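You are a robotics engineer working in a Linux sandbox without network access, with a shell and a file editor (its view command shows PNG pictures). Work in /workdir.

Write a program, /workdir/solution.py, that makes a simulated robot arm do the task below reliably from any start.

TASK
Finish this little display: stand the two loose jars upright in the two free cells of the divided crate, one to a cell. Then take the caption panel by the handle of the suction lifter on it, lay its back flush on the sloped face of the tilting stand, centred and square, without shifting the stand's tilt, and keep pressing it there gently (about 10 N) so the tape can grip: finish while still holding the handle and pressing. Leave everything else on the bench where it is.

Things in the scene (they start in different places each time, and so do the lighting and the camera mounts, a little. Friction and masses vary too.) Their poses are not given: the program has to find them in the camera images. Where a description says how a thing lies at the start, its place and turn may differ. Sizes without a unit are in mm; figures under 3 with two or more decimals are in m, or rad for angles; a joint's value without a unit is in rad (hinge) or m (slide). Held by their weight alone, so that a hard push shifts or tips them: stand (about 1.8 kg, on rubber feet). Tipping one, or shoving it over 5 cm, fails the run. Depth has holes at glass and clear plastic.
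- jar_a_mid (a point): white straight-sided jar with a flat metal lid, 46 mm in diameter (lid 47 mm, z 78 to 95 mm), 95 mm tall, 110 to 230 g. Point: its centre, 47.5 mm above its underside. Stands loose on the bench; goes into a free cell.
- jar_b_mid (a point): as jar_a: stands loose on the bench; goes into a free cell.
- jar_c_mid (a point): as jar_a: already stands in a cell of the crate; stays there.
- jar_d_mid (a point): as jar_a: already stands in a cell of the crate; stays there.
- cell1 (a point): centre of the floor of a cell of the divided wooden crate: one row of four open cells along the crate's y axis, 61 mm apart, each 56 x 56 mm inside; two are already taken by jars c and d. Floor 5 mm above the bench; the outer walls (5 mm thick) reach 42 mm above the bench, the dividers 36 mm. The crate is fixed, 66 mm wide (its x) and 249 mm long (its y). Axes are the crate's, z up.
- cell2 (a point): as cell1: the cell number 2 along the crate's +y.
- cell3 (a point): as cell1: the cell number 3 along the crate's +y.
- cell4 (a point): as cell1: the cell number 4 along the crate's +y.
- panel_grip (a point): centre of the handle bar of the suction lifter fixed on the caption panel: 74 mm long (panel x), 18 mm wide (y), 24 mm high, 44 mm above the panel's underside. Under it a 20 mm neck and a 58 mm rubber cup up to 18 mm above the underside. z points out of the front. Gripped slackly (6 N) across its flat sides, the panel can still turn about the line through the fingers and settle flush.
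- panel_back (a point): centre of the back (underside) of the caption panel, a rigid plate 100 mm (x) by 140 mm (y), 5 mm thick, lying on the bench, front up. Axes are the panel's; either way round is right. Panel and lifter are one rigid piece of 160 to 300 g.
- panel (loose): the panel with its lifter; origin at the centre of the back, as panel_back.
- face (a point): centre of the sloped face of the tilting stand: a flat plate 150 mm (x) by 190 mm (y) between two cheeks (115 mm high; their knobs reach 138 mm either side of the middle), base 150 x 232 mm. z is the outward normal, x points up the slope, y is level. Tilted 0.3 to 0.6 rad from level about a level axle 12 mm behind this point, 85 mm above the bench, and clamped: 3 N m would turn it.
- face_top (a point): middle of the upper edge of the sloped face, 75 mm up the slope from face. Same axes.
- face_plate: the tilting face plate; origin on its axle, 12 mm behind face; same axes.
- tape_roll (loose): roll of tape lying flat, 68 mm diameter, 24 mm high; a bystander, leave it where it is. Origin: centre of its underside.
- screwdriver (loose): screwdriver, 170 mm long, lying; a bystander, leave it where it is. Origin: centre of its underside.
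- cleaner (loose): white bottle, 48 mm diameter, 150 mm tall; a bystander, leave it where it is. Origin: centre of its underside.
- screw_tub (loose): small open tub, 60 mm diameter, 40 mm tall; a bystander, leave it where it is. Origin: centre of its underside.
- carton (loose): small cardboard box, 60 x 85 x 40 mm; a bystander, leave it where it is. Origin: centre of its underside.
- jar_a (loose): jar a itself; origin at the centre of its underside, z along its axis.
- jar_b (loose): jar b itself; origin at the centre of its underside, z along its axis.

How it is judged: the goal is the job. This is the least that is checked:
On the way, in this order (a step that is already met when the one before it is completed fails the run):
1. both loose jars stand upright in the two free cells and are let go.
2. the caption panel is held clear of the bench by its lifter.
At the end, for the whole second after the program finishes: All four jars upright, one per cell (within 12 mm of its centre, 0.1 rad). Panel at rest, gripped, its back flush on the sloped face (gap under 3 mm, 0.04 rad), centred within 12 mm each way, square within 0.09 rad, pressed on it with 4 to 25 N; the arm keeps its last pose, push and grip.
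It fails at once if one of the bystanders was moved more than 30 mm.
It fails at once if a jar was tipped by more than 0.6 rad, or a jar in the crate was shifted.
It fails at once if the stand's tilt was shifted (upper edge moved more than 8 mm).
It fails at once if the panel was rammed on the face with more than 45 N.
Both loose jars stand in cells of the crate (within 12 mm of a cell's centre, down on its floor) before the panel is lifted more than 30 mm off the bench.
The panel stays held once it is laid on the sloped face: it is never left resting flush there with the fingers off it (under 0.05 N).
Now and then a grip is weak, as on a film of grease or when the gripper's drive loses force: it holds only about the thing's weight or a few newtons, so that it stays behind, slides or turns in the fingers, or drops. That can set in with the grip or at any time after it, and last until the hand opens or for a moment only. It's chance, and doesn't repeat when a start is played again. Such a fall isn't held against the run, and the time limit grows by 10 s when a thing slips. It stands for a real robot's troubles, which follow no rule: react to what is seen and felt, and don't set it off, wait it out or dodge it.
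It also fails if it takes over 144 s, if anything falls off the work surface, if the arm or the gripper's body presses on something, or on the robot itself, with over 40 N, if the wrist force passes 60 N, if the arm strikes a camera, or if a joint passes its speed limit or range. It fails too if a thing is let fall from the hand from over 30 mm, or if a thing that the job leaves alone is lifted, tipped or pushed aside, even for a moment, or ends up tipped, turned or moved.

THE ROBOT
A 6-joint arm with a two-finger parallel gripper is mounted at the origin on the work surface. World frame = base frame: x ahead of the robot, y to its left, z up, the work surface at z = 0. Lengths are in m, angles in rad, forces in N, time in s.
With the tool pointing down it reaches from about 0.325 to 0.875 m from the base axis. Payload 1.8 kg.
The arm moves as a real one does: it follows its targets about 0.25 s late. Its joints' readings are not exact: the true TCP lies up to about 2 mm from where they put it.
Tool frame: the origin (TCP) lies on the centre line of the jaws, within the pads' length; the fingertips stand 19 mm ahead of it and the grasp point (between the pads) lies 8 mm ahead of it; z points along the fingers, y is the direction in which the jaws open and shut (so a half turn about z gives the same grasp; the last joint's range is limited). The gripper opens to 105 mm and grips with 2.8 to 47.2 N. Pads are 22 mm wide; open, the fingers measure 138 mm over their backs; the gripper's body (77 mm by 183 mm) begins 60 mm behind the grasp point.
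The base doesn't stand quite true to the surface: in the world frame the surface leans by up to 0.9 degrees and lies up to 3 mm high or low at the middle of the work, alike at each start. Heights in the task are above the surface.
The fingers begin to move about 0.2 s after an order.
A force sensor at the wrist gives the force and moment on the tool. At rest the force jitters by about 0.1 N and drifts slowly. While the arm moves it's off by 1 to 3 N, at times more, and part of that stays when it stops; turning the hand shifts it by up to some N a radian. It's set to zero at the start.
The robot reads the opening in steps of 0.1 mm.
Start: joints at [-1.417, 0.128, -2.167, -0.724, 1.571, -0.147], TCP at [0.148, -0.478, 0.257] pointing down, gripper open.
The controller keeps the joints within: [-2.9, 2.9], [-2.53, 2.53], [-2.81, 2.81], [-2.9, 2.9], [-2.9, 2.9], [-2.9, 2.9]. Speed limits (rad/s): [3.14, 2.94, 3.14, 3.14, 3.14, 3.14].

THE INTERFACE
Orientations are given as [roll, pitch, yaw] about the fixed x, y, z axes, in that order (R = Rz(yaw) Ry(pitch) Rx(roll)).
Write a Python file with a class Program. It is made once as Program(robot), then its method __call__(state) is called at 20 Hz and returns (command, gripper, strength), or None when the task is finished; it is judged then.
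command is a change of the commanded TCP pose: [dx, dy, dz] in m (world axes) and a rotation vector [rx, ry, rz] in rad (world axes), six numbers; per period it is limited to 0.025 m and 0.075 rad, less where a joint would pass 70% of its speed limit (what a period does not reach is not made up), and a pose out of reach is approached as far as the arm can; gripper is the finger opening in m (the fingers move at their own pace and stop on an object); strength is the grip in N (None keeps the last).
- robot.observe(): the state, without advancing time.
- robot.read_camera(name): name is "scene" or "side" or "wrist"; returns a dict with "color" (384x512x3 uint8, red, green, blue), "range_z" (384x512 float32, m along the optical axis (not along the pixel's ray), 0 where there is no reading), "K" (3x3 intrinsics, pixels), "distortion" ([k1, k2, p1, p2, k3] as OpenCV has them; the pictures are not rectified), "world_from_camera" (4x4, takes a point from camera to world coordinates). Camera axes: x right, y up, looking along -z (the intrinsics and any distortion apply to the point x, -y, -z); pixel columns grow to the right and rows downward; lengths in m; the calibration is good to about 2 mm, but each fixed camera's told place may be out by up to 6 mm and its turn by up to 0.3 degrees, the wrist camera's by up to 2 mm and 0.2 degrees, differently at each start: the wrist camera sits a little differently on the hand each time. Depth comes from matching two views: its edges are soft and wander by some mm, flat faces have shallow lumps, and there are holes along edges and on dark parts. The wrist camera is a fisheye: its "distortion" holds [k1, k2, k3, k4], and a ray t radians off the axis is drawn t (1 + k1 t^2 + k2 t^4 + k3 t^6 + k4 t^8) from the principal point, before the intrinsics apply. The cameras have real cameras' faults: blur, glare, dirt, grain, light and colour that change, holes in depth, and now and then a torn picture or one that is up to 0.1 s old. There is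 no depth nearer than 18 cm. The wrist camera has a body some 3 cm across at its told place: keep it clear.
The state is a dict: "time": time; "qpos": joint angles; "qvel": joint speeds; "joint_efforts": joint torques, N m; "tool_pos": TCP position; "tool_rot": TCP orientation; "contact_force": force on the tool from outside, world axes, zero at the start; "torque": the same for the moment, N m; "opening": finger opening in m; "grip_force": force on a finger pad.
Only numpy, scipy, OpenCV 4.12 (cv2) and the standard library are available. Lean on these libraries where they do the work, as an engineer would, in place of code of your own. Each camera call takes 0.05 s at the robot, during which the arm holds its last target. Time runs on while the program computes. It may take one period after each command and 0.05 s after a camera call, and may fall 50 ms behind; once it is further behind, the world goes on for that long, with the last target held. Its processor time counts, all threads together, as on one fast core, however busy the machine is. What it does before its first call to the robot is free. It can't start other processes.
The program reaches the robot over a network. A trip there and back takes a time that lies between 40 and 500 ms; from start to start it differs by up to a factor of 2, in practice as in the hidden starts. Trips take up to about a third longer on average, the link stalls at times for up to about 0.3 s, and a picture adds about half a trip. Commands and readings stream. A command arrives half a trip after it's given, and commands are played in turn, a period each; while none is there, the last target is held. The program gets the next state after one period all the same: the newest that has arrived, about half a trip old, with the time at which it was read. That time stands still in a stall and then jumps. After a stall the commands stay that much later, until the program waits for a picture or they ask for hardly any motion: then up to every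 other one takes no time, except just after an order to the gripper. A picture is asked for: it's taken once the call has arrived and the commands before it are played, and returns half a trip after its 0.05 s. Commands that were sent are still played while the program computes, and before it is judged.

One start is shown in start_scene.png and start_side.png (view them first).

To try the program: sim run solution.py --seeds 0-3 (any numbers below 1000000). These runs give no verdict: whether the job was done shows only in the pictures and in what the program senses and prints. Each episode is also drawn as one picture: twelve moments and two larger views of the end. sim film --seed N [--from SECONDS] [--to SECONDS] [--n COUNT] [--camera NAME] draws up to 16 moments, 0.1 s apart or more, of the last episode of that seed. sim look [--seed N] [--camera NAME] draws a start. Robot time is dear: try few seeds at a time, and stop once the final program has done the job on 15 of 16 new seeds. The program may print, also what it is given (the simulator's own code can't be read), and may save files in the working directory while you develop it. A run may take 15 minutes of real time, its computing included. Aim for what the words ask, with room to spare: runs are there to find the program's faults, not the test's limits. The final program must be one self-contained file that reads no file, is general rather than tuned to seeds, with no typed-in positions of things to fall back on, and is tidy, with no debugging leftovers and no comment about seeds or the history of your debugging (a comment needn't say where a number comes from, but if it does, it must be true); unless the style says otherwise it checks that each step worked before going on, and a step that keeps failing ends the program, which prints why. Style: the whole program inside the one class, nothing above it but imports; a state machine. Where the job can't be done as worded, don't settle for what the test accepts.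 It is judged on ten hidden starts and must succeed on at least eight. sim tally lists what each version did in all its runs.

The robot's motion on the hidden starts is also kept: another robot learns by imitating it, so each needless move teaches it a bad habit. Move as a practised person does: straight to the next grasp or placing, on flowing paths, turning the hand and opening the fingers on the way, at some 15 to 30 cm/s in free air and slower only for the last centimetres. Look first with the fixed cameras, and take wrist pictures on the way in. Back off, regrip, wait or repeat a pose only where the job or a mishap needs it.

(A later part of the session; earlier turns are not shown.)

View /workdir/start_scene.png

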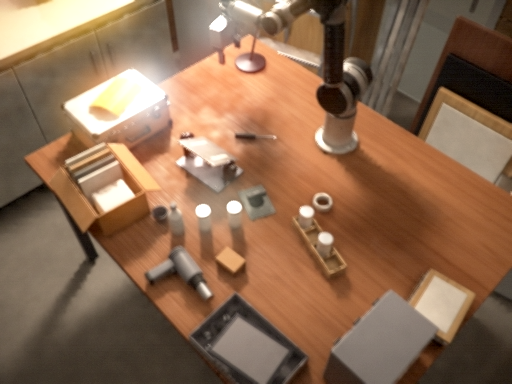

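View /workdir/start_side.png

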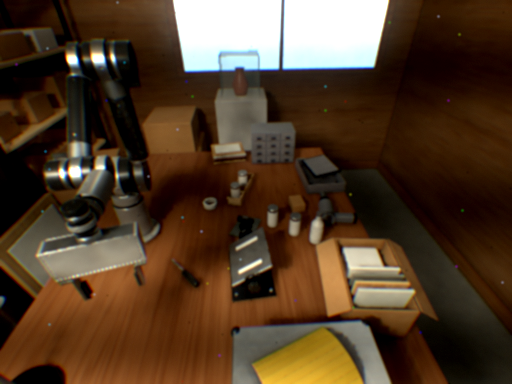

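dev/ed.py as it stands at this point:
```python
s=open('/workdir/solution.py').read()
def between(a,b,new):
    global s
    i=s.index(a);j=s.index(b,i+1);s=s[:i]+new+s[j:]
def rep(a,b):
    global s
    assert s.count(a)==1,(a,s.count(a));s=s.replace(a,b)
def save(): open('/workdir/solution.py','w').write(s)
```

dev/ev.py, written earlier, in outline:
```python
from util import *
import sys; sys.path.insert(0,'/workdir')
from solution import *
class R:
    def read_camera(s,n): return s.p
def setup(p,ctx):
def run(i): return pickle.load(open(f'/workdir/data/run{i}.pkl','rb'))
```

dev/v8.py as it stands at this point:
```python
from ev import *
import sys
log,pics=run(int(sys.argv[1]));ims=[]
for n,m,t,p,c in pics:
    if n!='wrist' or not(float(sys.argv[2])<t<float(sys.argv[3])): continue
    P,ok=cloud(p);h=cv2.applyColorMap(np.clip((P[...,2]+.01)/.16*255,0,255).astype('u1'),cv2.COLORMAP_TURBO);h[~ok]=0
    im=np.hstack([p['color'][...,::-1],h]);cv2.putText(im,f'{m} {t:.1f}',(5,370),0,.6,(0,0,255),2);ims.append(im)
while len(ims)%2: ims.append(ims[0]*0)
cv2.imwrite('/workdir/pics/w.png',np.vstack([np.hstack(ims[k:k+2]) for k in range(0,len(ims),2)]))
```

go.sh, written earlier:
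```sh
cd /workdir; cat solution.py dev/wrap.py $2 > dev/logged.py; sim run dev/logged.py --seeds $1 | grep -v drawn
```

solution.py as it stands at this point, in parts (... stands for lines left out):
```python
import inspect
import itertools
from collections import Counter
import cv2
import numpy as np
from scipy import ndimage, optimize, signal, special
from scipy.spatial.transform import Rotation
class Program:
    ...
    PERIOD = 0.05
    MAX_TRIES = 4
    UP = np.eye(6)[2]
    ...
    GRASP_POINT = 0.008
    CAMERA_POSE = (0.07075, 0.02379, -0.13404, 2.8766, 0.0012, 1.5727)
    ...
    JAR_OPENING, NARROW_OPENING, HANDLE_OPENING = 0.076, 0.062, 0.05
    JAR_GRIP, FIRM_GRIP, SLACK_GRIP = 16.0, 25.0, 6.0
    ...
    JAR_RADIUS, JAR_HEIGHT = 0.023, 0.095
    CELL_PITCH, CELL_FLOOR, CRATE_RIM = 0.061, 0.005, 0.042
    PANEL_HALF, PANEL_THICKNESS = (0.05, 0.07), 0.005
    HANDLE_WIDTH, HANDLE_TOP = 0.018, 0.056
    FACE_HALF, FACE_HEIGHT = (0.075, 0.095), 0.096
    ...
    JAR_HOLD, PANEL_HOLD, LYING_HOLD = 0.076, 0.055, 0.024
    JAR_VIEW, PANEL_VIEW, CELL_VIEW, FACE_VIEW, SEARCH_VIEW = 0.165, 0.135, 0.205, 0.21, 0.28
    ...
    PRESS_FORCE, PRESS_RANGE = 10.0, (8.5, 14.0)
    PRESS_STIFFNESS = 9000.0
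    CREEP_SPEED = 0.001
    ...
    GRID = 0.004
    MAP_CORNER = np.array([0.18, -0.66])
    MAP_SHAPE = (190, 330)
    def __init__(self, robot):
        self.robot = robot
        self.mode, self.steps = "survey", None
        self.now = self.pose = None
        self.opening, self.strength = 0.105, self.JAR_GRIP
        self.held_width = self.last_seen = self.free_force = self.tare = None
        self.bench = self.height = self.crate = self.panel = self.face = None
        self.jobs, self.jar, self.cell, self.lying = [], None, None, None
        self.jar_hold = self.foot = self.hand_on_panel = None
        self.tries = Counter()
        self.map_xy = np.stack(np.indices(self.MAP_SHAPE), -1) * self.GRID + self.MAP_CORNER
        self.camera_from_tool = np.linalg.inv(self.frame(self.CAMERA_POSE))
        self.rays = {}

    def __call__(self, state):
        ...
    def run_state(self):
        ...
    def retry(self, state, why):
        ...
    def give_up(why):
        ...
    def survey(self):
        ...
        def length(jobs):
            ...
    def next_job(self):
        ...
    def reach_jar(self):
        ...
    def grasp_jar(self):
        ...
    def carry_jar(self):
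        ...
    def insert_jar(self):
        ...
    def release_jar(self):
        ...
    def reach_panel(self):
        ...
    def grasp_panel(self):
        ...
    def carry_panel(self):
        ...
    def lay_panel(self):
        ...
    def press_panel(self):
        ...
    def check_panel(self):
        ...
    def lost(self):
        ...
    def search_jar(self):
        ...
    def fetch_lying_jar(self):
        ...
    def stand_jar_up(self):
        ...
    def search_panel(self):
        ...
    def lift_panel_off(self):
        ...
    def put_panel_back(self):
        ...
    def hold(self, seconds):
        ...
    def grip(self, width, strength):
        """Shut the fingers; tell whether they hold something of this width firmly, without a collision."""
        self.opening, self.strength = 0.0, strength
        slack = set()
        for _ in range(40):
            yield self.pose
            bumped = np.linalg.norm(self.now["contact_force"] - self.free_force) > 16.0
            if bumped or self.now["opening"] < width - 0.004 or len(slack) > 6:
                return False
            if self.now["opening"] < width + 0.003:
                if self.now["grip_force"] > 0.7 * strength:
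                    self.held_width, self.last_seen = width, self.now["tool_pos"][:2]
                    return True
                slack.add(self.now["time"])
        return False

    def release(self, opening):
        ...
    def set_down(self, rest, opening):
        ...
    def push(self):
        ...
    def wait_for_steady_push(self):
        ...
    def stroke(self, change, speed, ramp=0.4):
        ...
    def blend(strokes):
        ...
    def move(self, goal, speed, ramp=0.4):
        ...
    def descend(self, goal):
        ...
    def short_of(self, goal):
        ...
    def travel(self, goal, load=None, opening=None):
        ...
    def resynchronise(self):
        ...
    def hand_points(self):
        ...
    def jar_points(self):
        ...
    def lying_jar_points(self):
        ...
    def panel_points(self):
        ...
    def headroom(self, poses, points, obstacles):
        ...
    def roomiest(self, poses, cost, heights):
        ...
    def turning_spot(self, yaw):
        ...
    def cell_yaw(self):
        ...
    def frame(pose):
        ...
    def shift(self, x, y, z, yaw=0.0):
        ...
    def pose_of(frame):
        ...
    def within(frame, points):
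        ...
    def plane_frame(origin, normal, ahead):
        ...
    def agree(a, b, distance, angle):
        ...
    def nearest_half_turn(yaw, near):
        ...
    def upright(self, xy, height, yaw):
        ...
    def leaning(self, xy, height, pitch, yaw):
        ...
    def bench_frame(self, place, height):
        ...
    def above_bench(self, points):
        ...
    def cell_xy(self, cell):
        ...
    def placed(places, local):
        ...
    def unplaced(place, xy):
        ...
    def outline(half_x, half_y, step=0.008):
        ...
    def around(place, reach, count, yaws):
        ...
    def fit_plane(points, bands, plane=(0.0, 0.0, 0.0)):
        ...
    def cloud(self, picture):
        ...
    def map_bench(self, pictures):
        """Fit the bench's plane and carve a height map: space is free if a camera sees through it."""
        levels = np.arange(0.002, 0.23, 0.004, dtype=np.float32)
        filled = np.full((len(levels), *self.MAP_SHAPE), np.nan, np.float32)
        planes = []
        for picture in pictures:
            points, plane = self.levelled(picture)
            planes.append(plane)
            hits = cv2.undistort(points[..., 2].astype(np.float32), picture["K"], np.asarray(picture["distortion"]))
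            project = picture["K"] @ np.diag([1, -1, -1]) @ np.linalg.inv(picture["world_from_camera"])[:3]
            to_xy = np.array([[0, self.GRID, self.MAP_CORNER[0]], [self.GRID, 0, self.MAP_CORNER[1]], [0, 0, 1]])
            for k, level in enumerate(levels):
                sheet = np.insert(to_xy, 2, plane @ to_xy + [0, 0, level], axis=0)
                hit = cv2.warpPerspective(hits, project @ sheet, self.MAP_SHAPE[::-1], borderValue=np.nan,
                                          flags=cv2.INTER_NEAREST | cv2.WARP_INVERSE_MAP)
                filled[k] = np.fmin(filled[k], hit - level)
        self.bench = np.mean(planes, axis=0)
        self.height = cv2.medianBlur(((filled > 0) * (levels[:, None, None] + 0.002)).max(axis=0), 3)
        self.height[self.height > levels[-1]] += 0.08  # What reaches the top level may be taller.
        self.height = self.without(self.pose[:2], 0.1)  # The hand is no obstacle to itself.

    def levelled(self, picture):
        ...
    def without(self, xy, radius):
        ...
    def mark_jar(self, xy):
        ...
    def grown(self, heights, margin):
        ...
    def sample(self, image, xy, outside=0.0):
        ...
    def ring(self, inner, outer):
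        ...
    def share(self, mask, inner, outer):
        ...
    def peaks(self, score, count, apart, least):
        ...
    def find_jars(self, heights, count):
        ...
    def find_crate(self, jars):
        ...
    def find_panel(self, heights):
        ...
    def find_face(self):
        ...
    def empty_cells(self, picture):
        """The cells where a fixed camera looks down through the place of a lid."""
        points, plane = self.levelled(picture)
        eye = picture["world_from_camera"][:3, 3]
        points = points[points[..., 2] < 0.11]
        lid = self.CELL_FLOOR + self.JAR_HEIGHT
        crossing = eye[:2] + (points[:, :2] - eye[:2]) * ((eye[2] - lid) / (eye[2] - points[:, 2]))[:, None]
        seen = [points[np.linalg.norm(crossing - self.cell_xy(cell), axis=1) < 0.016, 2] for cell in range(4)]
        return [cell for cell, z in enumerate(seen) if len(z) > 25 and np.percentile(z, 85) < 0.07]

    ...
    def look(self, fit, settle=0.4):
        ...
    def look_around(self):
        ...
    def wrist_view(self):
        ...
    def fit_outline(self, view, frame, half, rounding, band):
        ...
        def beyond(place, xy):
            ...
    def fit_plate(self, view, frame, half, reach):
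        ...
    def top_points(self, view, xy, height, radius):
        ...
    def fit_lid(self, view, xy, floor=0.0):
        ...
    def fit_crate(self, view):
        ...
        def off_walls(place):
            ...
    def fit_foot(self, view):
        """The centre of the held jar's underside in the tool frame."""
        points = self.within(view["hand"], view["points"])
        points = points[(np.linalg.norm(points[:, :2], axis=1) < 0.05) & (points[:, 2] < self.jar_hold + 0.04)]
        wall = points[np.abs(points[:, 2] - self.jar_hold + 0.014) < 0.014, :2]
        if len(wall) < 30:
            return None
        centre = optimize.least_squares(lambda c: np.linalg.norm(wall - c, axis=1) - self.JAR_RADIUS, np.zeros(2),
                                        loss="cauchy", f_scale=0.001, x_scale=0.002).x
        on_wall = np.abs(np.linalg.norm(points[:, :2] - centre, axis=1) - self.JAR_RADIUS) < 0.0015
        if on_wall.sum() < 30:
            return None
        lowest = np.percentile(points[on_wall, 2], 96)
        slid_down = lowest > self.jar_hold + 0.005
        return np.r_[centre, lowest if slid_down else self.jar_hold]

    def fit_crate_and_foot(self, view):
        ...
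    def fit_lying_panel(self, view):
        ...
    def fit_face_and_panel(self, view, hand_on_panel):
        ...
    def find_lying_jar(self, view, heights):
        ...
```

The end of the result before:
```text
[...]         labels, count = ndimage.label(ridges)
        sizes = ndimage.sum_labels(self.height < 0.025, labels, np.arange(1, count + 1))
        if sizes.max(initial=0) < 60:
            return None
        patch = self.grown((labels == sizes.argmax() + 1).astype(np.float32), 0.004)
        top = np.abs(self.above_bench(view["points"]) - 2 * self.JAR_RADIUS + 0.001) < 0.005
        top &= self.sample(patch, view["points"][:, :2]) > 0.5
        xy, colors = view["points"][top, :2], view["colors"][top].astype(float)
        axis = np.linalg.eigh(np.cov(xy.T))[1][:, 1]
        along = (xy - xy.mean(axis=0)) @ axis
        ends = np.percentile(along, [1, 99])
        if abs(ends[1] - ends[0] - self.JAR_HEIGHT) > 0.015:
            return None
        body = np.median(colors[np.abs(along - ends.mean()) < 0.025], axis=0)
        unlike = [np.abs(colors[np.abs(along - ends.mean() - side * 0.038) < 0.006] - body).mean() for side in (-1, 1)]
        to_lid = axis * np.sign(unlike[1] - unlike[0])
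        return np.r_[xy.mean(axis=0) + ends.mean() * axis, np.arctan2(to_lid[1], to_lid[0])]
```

```bash
cd /workdir; sed -i 's/        points, plane = self.levelled(picture)\n        eye/XX/' solution.py; cd dev; python3 - <<'E'
from ed import *
rep('''        points, plane = self.levelled(picture)
        eye''','''        points, _ = self.levelled(picture)
        eye''')
rep('''        self.free_force''','''''') if False else None
save()
E
cat > f_jam.py <<'E'

_Q=Program
class Program(_Q):
    _a=_b=0
    def fit_foot(s,v):
        r=super().fit_foot(v)
        if not s._a: s._a=1; r=r+[0,0.009,0]
        return r
    def fit_face_and_panel(s,v,h):
        r=super().fit_face_and_panel(v,h)
        if not s._b: s._b=1; r=(r[0],r[1]@s.shift(0.02,0,0))
        return r
E
sed "s/0.45,5/1.0,5/" f_pdrop.py > f_pdrop2.py; cd ..; bash dev/go.sh 25 dev/f_jam.py; bash dev/go.sh 26 dev/f_pdrop2.py
```

```text
seed 25: ran (51.09 s, 0.16 s of it while the program computed)
  peaks (forces smoothed over 0.04 s; joint_speed as a share of its limit): {'wrist_N': 35.1, 'joint_speed': 0.36}
  printed:
    13.1 s: the jar caught on the crate; trying again.
    33.3 s: the panel has shifted in the fingers, or the face is not seen; trying again.
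    Done: the panel is pressed on the face with 9.3 N.
    run 30 survey@0.0 reach_jar@0.0 grasp_jar@5.4 carry_jar@7.0 insert_jar@10.5 carry_jar@13.1 insert_jar@14.2 release_jar@16.2 reach_jar@16.7 grasp_jar@18.7 carry_jar@20.4 insert_jar@23.0 release_jar@24.9 reach_panel@25.5 grasp_panel@28.2 carry_panel@29.8 put_panel_back@33.3 reach_panel@38.0 grasp_panel@39.6 carry_panel@41.1 lay_panel@44.7 press_panel@48.1 check_panel@49.0 None@49.5
    crate [ 9.8 -5.2 29. ] | foot [-1.5 -1.1 78.6] hold 78.6 | crate [ 0.1  0.2 -1.9] | foot [-3.6 -2.3 78.6] hold 78.6 | crate [-0.  -0.2  1.4] | foot [-2.4 -1.4 78.6] hold 78.6 | face [ 5.6 14.6  1.7 24.3 24.3 29.4] | carry_panel [-1.   1.6 -2.3  8.5 -4.5  0.7] | face [ 5.6 14.8  1.7 24.1 23.7 25.1] | carry_panel [-3.1  1.8 -3.   9.1 -0.4  3.8] | check_panel [ 1.7 -0.2 -0.5  0.4 -0.6 -1.7]
    min grip share 0.98, max |q6| 1.91
1 run
seed 26: ran (48.92 s, 0.15 s of it while the program computed)
  peaks (forces smoothed over 0.04 s; joint_speed as a share of its limit): {'wrist_N': 8.38, 'joint_speed': 0.48}
  printed:
    INJECT 28.375
    29.4 s: the panel stayed behind; trying again.
    32.6 s: the panel is not where it was expected; trying again.
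    Done: the panel is pressed on the face with 9.9 N.
    run 31 survey@0.0 reach_jar@0.0 grasp_jar@5.4 carry_jar@7.1 insert_jar@10.2 release_jar@12.3 reach_jar@12.9 grasp_jar@15.5 carry_jar@17.2 insert_jar@19.7 release_jar@21.8 reach_panel@22.4 grasp_panel@25.7 carry_panel@27.4 reach_panel@29.4 search_panel@32.6 reach_panel@34.7 grasp_panel@37.0 carry_panel@38.7 lay_panel@41.6 press_panel@45.6 check_panel@46.5 None@47.2
    crate [  4.6   4.9 -21.4] | foot [-2.4 -0.6 78.7] hold 78.7 | crate [ 0.7 -0.4  0.7] | foot [-1.9 -0.4 78.5] hold 78.5 | face [  0.3  -0.7   7.3  18.  -34.   22.6] | carry_panel [-0.5  0.8 -2.7  9.3 -2.5  8.6] | check_panel [ 1.5 -0.9 -1.   1.  -0.  -7. ]
    min grip share 0.00, max |q6| 2.07
1 run
```

```bash
cd /workdir/dev; python3 - <<'E'
from ed import *
rep('''        slid_down = lowest > self.jar_hold + 0.005
        return np.r_[centre, lowest if slid_down else self.jar_hold]''','''        has_slid = abs(lowest - self.jar_hold) > 0.006
        return np.r_[centre, lowest if has_slid else self.jar_hold]''')
save()
E
cat > ev8.py <<'E'
from ev import *
for i in [*range(7,16),*range(23,32)]:
    o=[]
    for n,m,t,p,c in run(i)[1]:
        if m=='carry_jar':
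            P=setup(p,c);v=P.wrist_view();f=P.fit_foot(v);q=P.within(v['hand'],v['points']);q=q[(abs(np.linalg.norm(q[:,:2]-f[:2],axis=1)-.023)<.0015)&(q[:,2]<P.jar_hold+.04)]
            o.append(round(float(np.percentile(q[:,2],96)-P.jar_hold)*1000,1))
    print(i,o,end='; ')
E
python3 ev8.py
```

```text
7 [-3.2, -2.6]; 8 [2.1, -3.6]; 9 [-0.3, -4.0]; 10 [-3.5, -2.3]; 11 [-2.2, -2.7]; 12 [-0.8, -1.4]; 13 [-4.0, -3.3]; 14 [-1.1, -4.2]; 15 [-1.8, -1.3]; 23 [-1.3, -2.5]; 24 []; 25 [-2.4, -2.2]; 26 [-3.9, -2.5]; 27 [-0.7, -3.3]; 28 [-3.0, -1.2]; 29 [-1.4, -2.1]; 30 [-0.2, -8.3, -3.3]; 31 [-1.8, -1.5];
```

```bash
cd /workdir; sed -i 's/lowest = np.percentile(points\[on_wall, 2\], 96)/lowest = np.percentile(points[on_wall, 2], 96) + 0.002/' solution.py; sim run solution.py --seeds 100-107
```

```text
seed 100: ran (40.88 s, 0.23 s of it while the program computed)
  peaks (forces smoothed over 0.04 s; joint_speed as a share of its limit): {'wrist_N': 7.88, 'joint_speed': 0.48}
  printed:
    Done: the panel is pressed on the face with 9.1 N.
seed 101: ran (37.08 s, 0.24 s of it while the program computed)
  peaks (forces smoothed over 0.04 s; joint_speed as a share of its limit): {'wrist_N': 7.84, 'joint_speed': 0.27}
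  printed:
    Done: the panel is pressed on the face with 10.0 N.
seed 102: ran (39.61 s, 0.23 s of it while the program computed)
  peaks (forces smoothed over 0.04 s; joint_speed as a share of its limit): {'wrist_N': 8.28, 'joint_speed': 0.42}
  printed:
    Done: the panel is pressed on the face with 10.1 N.
seed 103: ran (56.51 s, 0.21 s of it while the program computed)
  peaks (forces smoothed over 0.04 s; joint_speed as a share of its limit): {'wrist_N': 9.94, 'joint_speed': 0.36}
  printed:
    29.6 s: the panel is not where it was expected; trying again.
    37.1 s: the panel is not where it was expected; trying again.
    Done: the panel is pressed on the face with 11.9 N.
seed 104: ran (41.98 s, 0.15 s of it while the program computed)
  peaks (forces smoothed over 0.04 s; joint_speed as a share of its limit): {'wrist_N': 9.73, 'joint_speed': 0.41}
  printed:
    Done: the panel is pressed on the face with 11.5 N.
seed 105: ran (45.95 s, 0.17 s of it while the program computed)
  peaks (forces smoothed over 0.04 s; joint_speed as a share of its limit): {'wrist_N': 9.2, 'joint_speed': 0.41}
  printed:
    31.7 s: the panel stayed behind; trying again.
    Done: the panel is pressed on the face with 10.4 N.
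seed 106: ran (37.42 s, 0.18 s of it while the program computed)
  peaks (forces smoothed over 0.04 s; joint_speed as a share of its limit): {'wrist_N': 8.22, 'joint_speed': 0.37}
  printed:
    Done: the panel is pressed on the face with 10.0 N.
seed 107: ran (39.13 s, 0.17 s of it while the program computed)
  peaks (forces smoothed over 0.04 s; joint_speed as a share of its limit): {'wrist_N': 9.37, 'joint_speed': 0.46}
  printed:
    Done: the panel is pressed on the face with 10.1 N.
seed 100 drawn, picture: /workdir/pics/film_57_100.png
seed 101 drawn, picture: /workdir/pics/film_57_101.png
seed 102 drawn, picture: /workdir/pics/film_57_102.png
seed 103 drawn, picture: /workdir/pics/film_57_103.png
seed 104 drawn, picture: /workdir/pics/film_57_104.png
seed 105 drawn, picture: /workdir/pics/film_57_105.png
seed 106 drawn, picture: /workdir/pics/film_57_106.png
seed 107 drawn, picture: /workdir/pics/film_57_107.png
8 run
```

```bash
cd /workdir; bash dev/go.sh 103; cd dev; python3 v8.py 32 22 45
```

View /workdir/pics/w.png

```text
seed 103: ran (54.4 s, 0.16 s of it while the program computed)
  peaks (forces smoothed over 0.04 s; joint_speed as a share of its limit): {'wrist_N': 8.69, 'joint_speed': 0.36}
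  printed:
    29.6 s: the panel is not where it was expected; trying again.
    37.1 s: the panel is not where it was expected; trying again.
    Done: the panel is pressed on the face with 10.8 N.
    run 32 survey@0.0 reach_jar@0.0 grasp_jar@5.9 carry_jar@7.7 insert_jar@11.1 release_jar@13.2 reach_jar@13.9 grasp_jar@16.7 carry_jar@18.6 insert_jar@21.3 release_jar@23.4 reach_panel@24.1 search_panel@29.6 reach_panel@31.9 search_panel@37.1 reach_panel@39.4 grasp_panel@43.1 carry_panel@44.9 lay_panel@48.7 press_panel@50.9 check_panel@51.8 None@52.6
    crate [ 3.  -3.  23.5] | foot [-1.8  0.6 78.3] hold 78.3 | crate [ 0.  -0.4 -4.9] | foot [-2.2  0.4 78.5] hold 78.5 | reach_panel None | reach_panel None | reach_panel None | reach_panel None | face [  4.1   6.   -2.9  -1.1  14.3 -10.3] | carry_panel [-0.5 -0.5 -2.6  4.9 -3.4  3.4] | check_panel [ 0.6 -0.5 -1.   1.1  0.1 -5.2]
    min grip share 1.00, max |q6| 2.10
1 run
```

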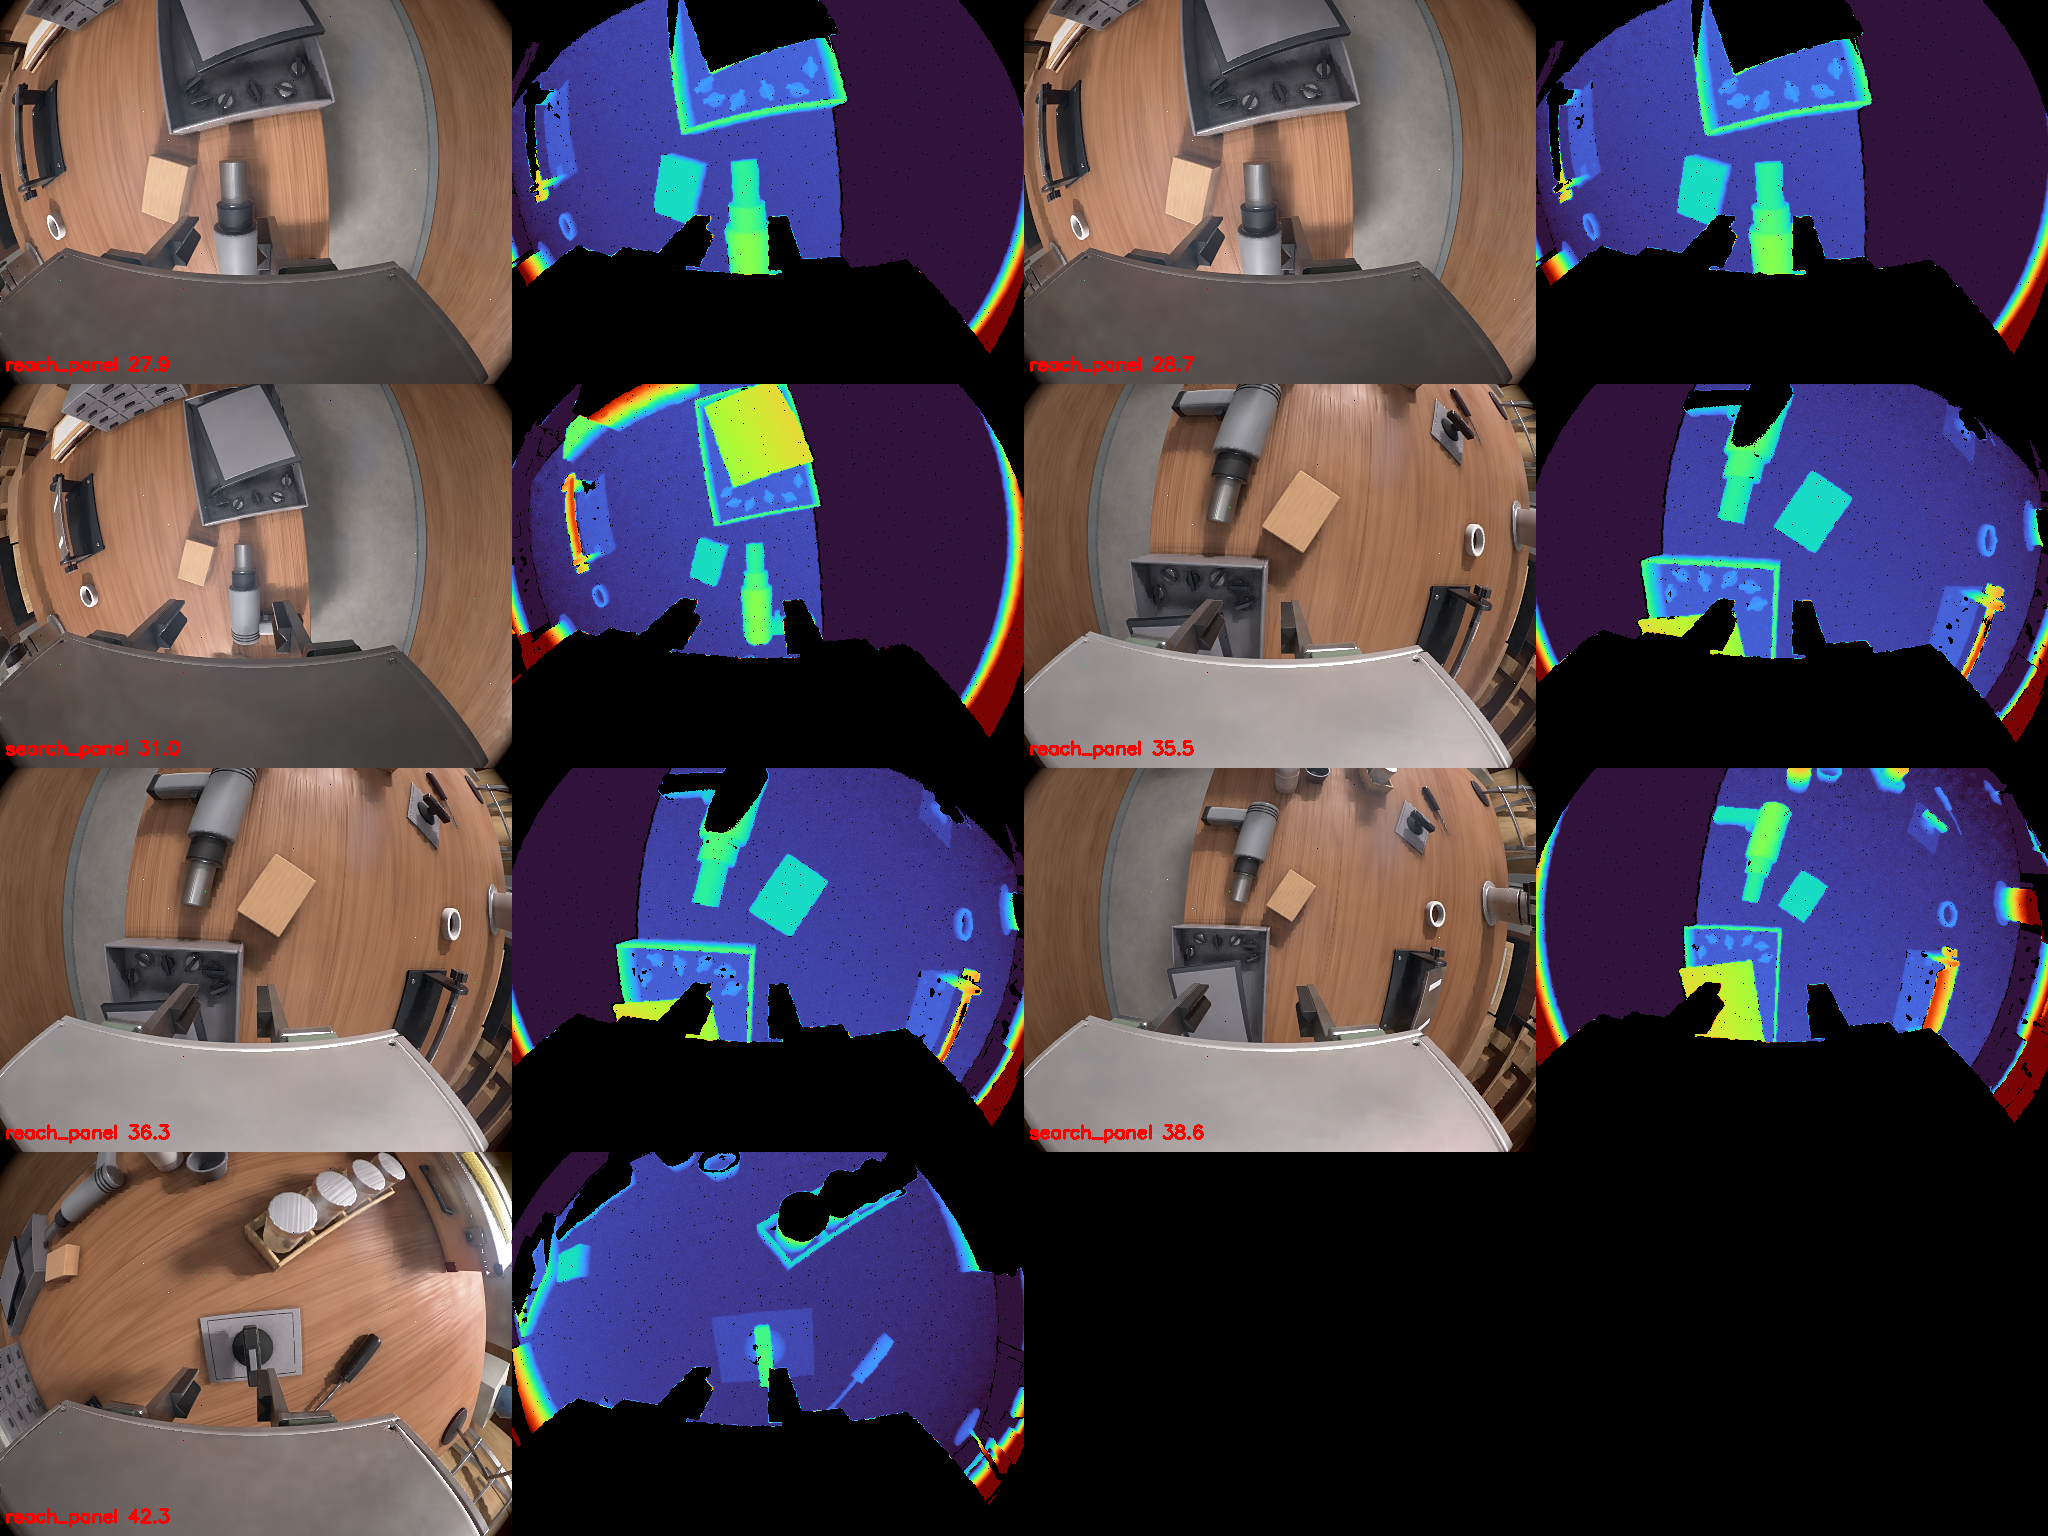

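```bash
cd /workdir/dev; cat > ev9.py <<'E'
from ev import *
sets=[(load(i)['scene2'],load(i)['side2']) for i in range(12)]+[(load(i)['scene'],load(i)['side']) for i in range(12)]+[(run(i)[1][0][3],run(i)[1][1][3]) for i in range(11,33)]
np.set_printoptions(precision=2)
for k,(a,b) in enumerate(sets):
    s=survey(a,b);h=s.height
    bar,raised=np.abs(h-.052)<.014,h>.025
    top=s.outline(.03,.003);plate=np.vstack([s.outline(.046,.026),s.outline(.048,.06,.016)]);flat=np.array([(x,y*q) for x in np.linspace(-.04,.04,9) for y in(.036,.044,.052,.06) for q in(-1,1)]);out=np.vstack([s.outline(.062,.082),s.outline(.07,.09)])
    o=[]
    for xy in s.peaks(s.share(bar,0,.012)-2*s.share(raised,.044,.056),5,.05,0.):
        pl=s.around([*xy,0],.012,7,np.arange(0,np.pi,.13));sc=s.sample(bar,s.placed(pl,top)).mean(1)-3*s.sample(raised,s.placed(pl,plate),1.).mean(1);p=pl[sc.argmax()]
        low=(h>.002)&(h<.014)
        o.append((sc.max(),p[0],p[1],s.sample(low,s.placed(p,flat)).mean(),s.sample(low,s.placed(p,out)).mean(),s.sample(raised,s.placed(p,s.outline(.052,.03,.004))).mean()))
    o.sort(reverse=True);print(k,*[np.array(x) for x in o[:3]])
E
python3 ev9.py
```

```text
0 [ 0.77  0.49 -0.02  0.55  0.04  0.11] [0.47 0.85 0.17 0.04 0.19 0.16] [0.11 0.55 0.19 0.07 0.02 0.15]
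1 [ 1.    0.58 -0.09  0.66  0.21  0.  ] [0.43 0.85 0.17 0.03 0.14 0.17] [0.37 0.8  0.26 0.12 0.17 0.07]
2 [ 1.    0.43 -0.02  0.63  0.1   0.  ] [0.42 0.85 0.17 0.07 0.14 0.18] [0.33 0.82 0.24 0.18 0.16 0.09]
3 [ 0.95  0.42 -0.04  0.77  0.11  0.  ] [0.46 0.85 0.17 0.09 0.2  0.16] [0.24 0.81 0.25 0.32 0.25 0.05]
4 [1.   0.42 0.   0.6  0.06 0.  ] [0.58 0.84 0.16 0.11 0.13 0.17] [-0.15  0.83  0.56  0.24  0.17  0.3 ]
5 [ 0.63  0.43 -0.05  0.49  0.14  0.02] [0.52 0.85 0.16 0.04 0.16 0.17] [0.38 0.78 0.26 0.17 0.18 0.09]
6 [0.99 0.56 0.02 0.81 0.06 0.  ] [0.39 0.84 0.18 0.09 0.14 0.23] [-0.03  0.72  0.2   0.12  0.2   0.21]
7 [ 1.    0.48 -0.08  0.63  0.21  0.  ] [0.49 0.86 0.16 0.01 0.14 0.18] [0.2  0.71 0.17 0.19 0.11 0.24]
8 [ 1.    0.42 -0.04  0.74  0.19  0.  ] [0.47 0.86 0.16 0.04 0.1  0.21] [0.43 0.79 0.26 0.29 0.15 0.02]
9 [0.85 0.44 0.   0.78 0.16 0.02] [0.49 0.84 0.18 0.   0.08 0.15] [0.18 0.39 0.45 0.35 0.1  0.08]
10 [ 0.99  0.42 -0.05  0.38  0.11  0.  ] [0.39 0.75 0.17 0.07 0.17 0.26] [0.24 0.86 0.18 0.18 0.09 0.17]
11 [ 0.95  0.52 -0.07  0.6   0.1   0.  ] [0.33 0.84 0.16 0.12 0.08 0.2 ] [0.24 0.6  0.16 0.1  0.21 0.14]
12 [ 0.99  0.49 -0.02  0.71  0.03  0.  ] [0.54 0.85 0.17 0.01 0.24 0.18] [0.44 0.79 0.26 0.24 0.17 0.09]
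13 [ 1.    0.58 -0.09  0.8   0.14  0.  ] [0.49 0.85 0.17 0.18 0.16 0.19] [ 0.15  0.42 -0.49  0.09  0.14  0.09]
14 [ 0.99  0.43 -0.02  0.87  0.1   0.  ] [0.47 0.85 0.16 0.08 0.21 0.19] [0.13 0.89 0.25 0.33 0.15 0.04]
15 [ 0.97  0.42 -0.05  0.78  0.14  0.  ] [0.58 0.85 0.18 0.19 0.22 0.11] [0.3  0.84 0.14 0.26 0.15 0.22]
16 [0.99 0.42 0.   0.54 0.08 0.  ] [0.5  0.84 0.16 0.16 0.2  0.2 ] [-0.29  0.72  0.21  0.34  0.16  0.24]
17 [ 0.76  0.46 -0.04  0.48  0.09  0.02] [0.42 0.85 0.17 0.01 0.14 0.2 ] [ 0.15  0.72 -0.11  0.09  0.08  0.18]
18 [0.77 0.55 0.02 0.64 0.03 0.1 ] [0.55 0.84 0.17 0.07 0.16 0.14] [0.31 0.88 0.25 0.24 0.14 0.04]
19 [ 0.83  0.49 -0.07  0.7   0.12  0.02] [0.45 0.85 0.17 0.02 0.13 0.16] [ 0.05  0.79 -0.15  0.34  0.26  0.33]
20 [ 0.99  0.42 -0.04  0.78  0.19  0.  ] [0.43 0.86 0.16 0.04 0.16 0.19] [0.16 0.76 0.18 0.3  0.15 0.18]
21 [ 0.98  0.44 -0.    0.56  0.04  0.04] [0.56 0.84 0.18 0.01 0.11 0.15] [-0.09  0.43  0.08  0.28  0.1   0.27]
22 [ 0.99  0.42 -0.05  0.75  0.12  0.  ] [0.27 0.85 0.18 0.06 0.17 0.17] [-0.44  0.29  0.64  0.03  0.13  0.06]
23 [ 0.86  0.52 -0.08  0.74  0.04  0.03] [0.38 0.84 0.17 0.01 0.07 0.2 ] [-0.61  0.4   0.64  0.03  0.04  0.13]
24 [ 0.76  0.53 -0.08  0.61  0.15  0.  ] [0.4  0.84 0.16 0.01 0.08 0.2 ] [ 0.21  0.71 -0.08  0.12  0.09  0.  ]
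25 [ 0.94  0.42 -0.12  0.81  0.09  0.01] [0.41 0.84 0.16 0.03 0.12 0.19] [0.18 0.71 0.22 0.1  0.05 0.26]
26 [ 0.88  0.53 -0.06  0.64  0.03  0.  ] [0.52 0.85 0.16 0.01 0.18 0.15] [0.35 0.79 0.26 0.21 0.19 0.05]
27 [0.99 0.44 0.04 0.59 0.07 0.  ] [0.42 0.85 0.18 0.02 0.09 0.16] [-0.03  0.73  0.21  0.12  0.17  0.23]
28 [0.85 0.44 0.   0.67 0.06 0.08] [0.56 0.84 0.17 0.   0.11 0.16] [-0.09  0.72  0.18  0.07  0.12  0.25]
29 [ 1.    0.57 -0.16  0.74  0.02  0.  ] [0.38 0.85 0.17 0.02 0.1  0.25] [0.23 0.78 0.28 0.36 0.17 0.08]
30 [1.   0.5  0.12 0.54 0.03 0.  ] [0.5  0.79 0.26 0.31 0.18 0.08] [0.43 0.85 0.16 0.01 0.12 0.17]
31 [1.   0.5  0.12 0.54 0.03 0.  ] [0.5  0.79 0.26 0.31 0.18 0.08] [0.43 0.85 0.16 0.01 0.12 0.17]
32 [ 1.    0.57 -0.16  0.74  0.02  0.  ] [0.38 0.85 0.17 0.02 0.1  0.25] [0.23 0.78 0.28 0.36 0.17 0.08]
33 [0.91 0.52 0.1  0.73 0.04 0.03] [0.43 0.85 0.18 0.   0.13 0.16] [0.07 0.75 0.18 0.24 0.18 0.27]
34 [ 0.96  0.46 -0.08  0.52  0.14  0.03] [0.53 0.84 0.17 0.   0.07 0.16] [0.23 0.78 0.25 0.25 0.15 0.07]
35 [1.   0.5  0.12 0.54 0.03 0.  ] [0.5  0.79 0.26 0.31 0.18 0.08] [0.43 0.85 0.16 0.01 0.12 0.17]
36 [0.91 0.52 0.1  0.73 0.04 0.03] [0.43 0.85 0.18 0.   0.13 0.16] [0.07 0.75 0.18 0.24 0.18 0.27]
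37 [ 1.    0.51 -0.08  0.78  0.01  0.  ] [0.44 0.85 0.16 0.03 0.14 0.18] [0.14 0.72 0.2  0.08 0.11 0.31]
38 [ 0.93  0.52 -0.08  0.69  0.02  0.01] [0.6  0.85 0.17 0.07 0.19 0.15] [0.15 0.64 0.04 0.02 0.05 0.01]
39 [ 1.    0.46 -0.01  0.68  0.01  0.  ] [0.45 0.85 0.17 0.06 0.15 0.2 ] [0.41 0.78 0.27 0.29 0.2  0.09]
40 [0.84 0.49 0.02 0.73 0.1  0.07] [0.62 0.84 0.16 0.06 0.13 0.14] [0.18 0.83 0.13 0.11 0.12 0.33]
41 [1.   0.46 0.1  0.56 0.05 0.  ] [0.48 0.84 0.17 0.08 0.16 0.18] [0.35 0.82 0.25 0.21 0.18 0.06]
42 [ 0.95  0.53 -0.03  0.63  0.03  0.03] [0.44 0.84 0.17 0.02 0.1  0.22] [-0.52  0.31  0.64  0.07  0.03  0.07]
43 [ 0.86  0.46 -0.06  0.61  0.13  0.  ] [0.55 0.84 0.16 0.01 0.14 0.16] [ 0.45  0.64 -0.06  0.1   0.08  0.14]
44 [ 0.98  0.49 -0.12  0.73  0.18  0.  ] [0.43 0.85 0.18 0.   0.15 0.16] [-0.01  0.73  0.2   0.09  0.06  0.19]
45 [0.4  0.85 0.16 0.11 0.09 0.17] [ 0.12  0.82 -0.    0.1   0.14  0.34] [0.   0.85 0.12 0.1  0.04 0.42]
```

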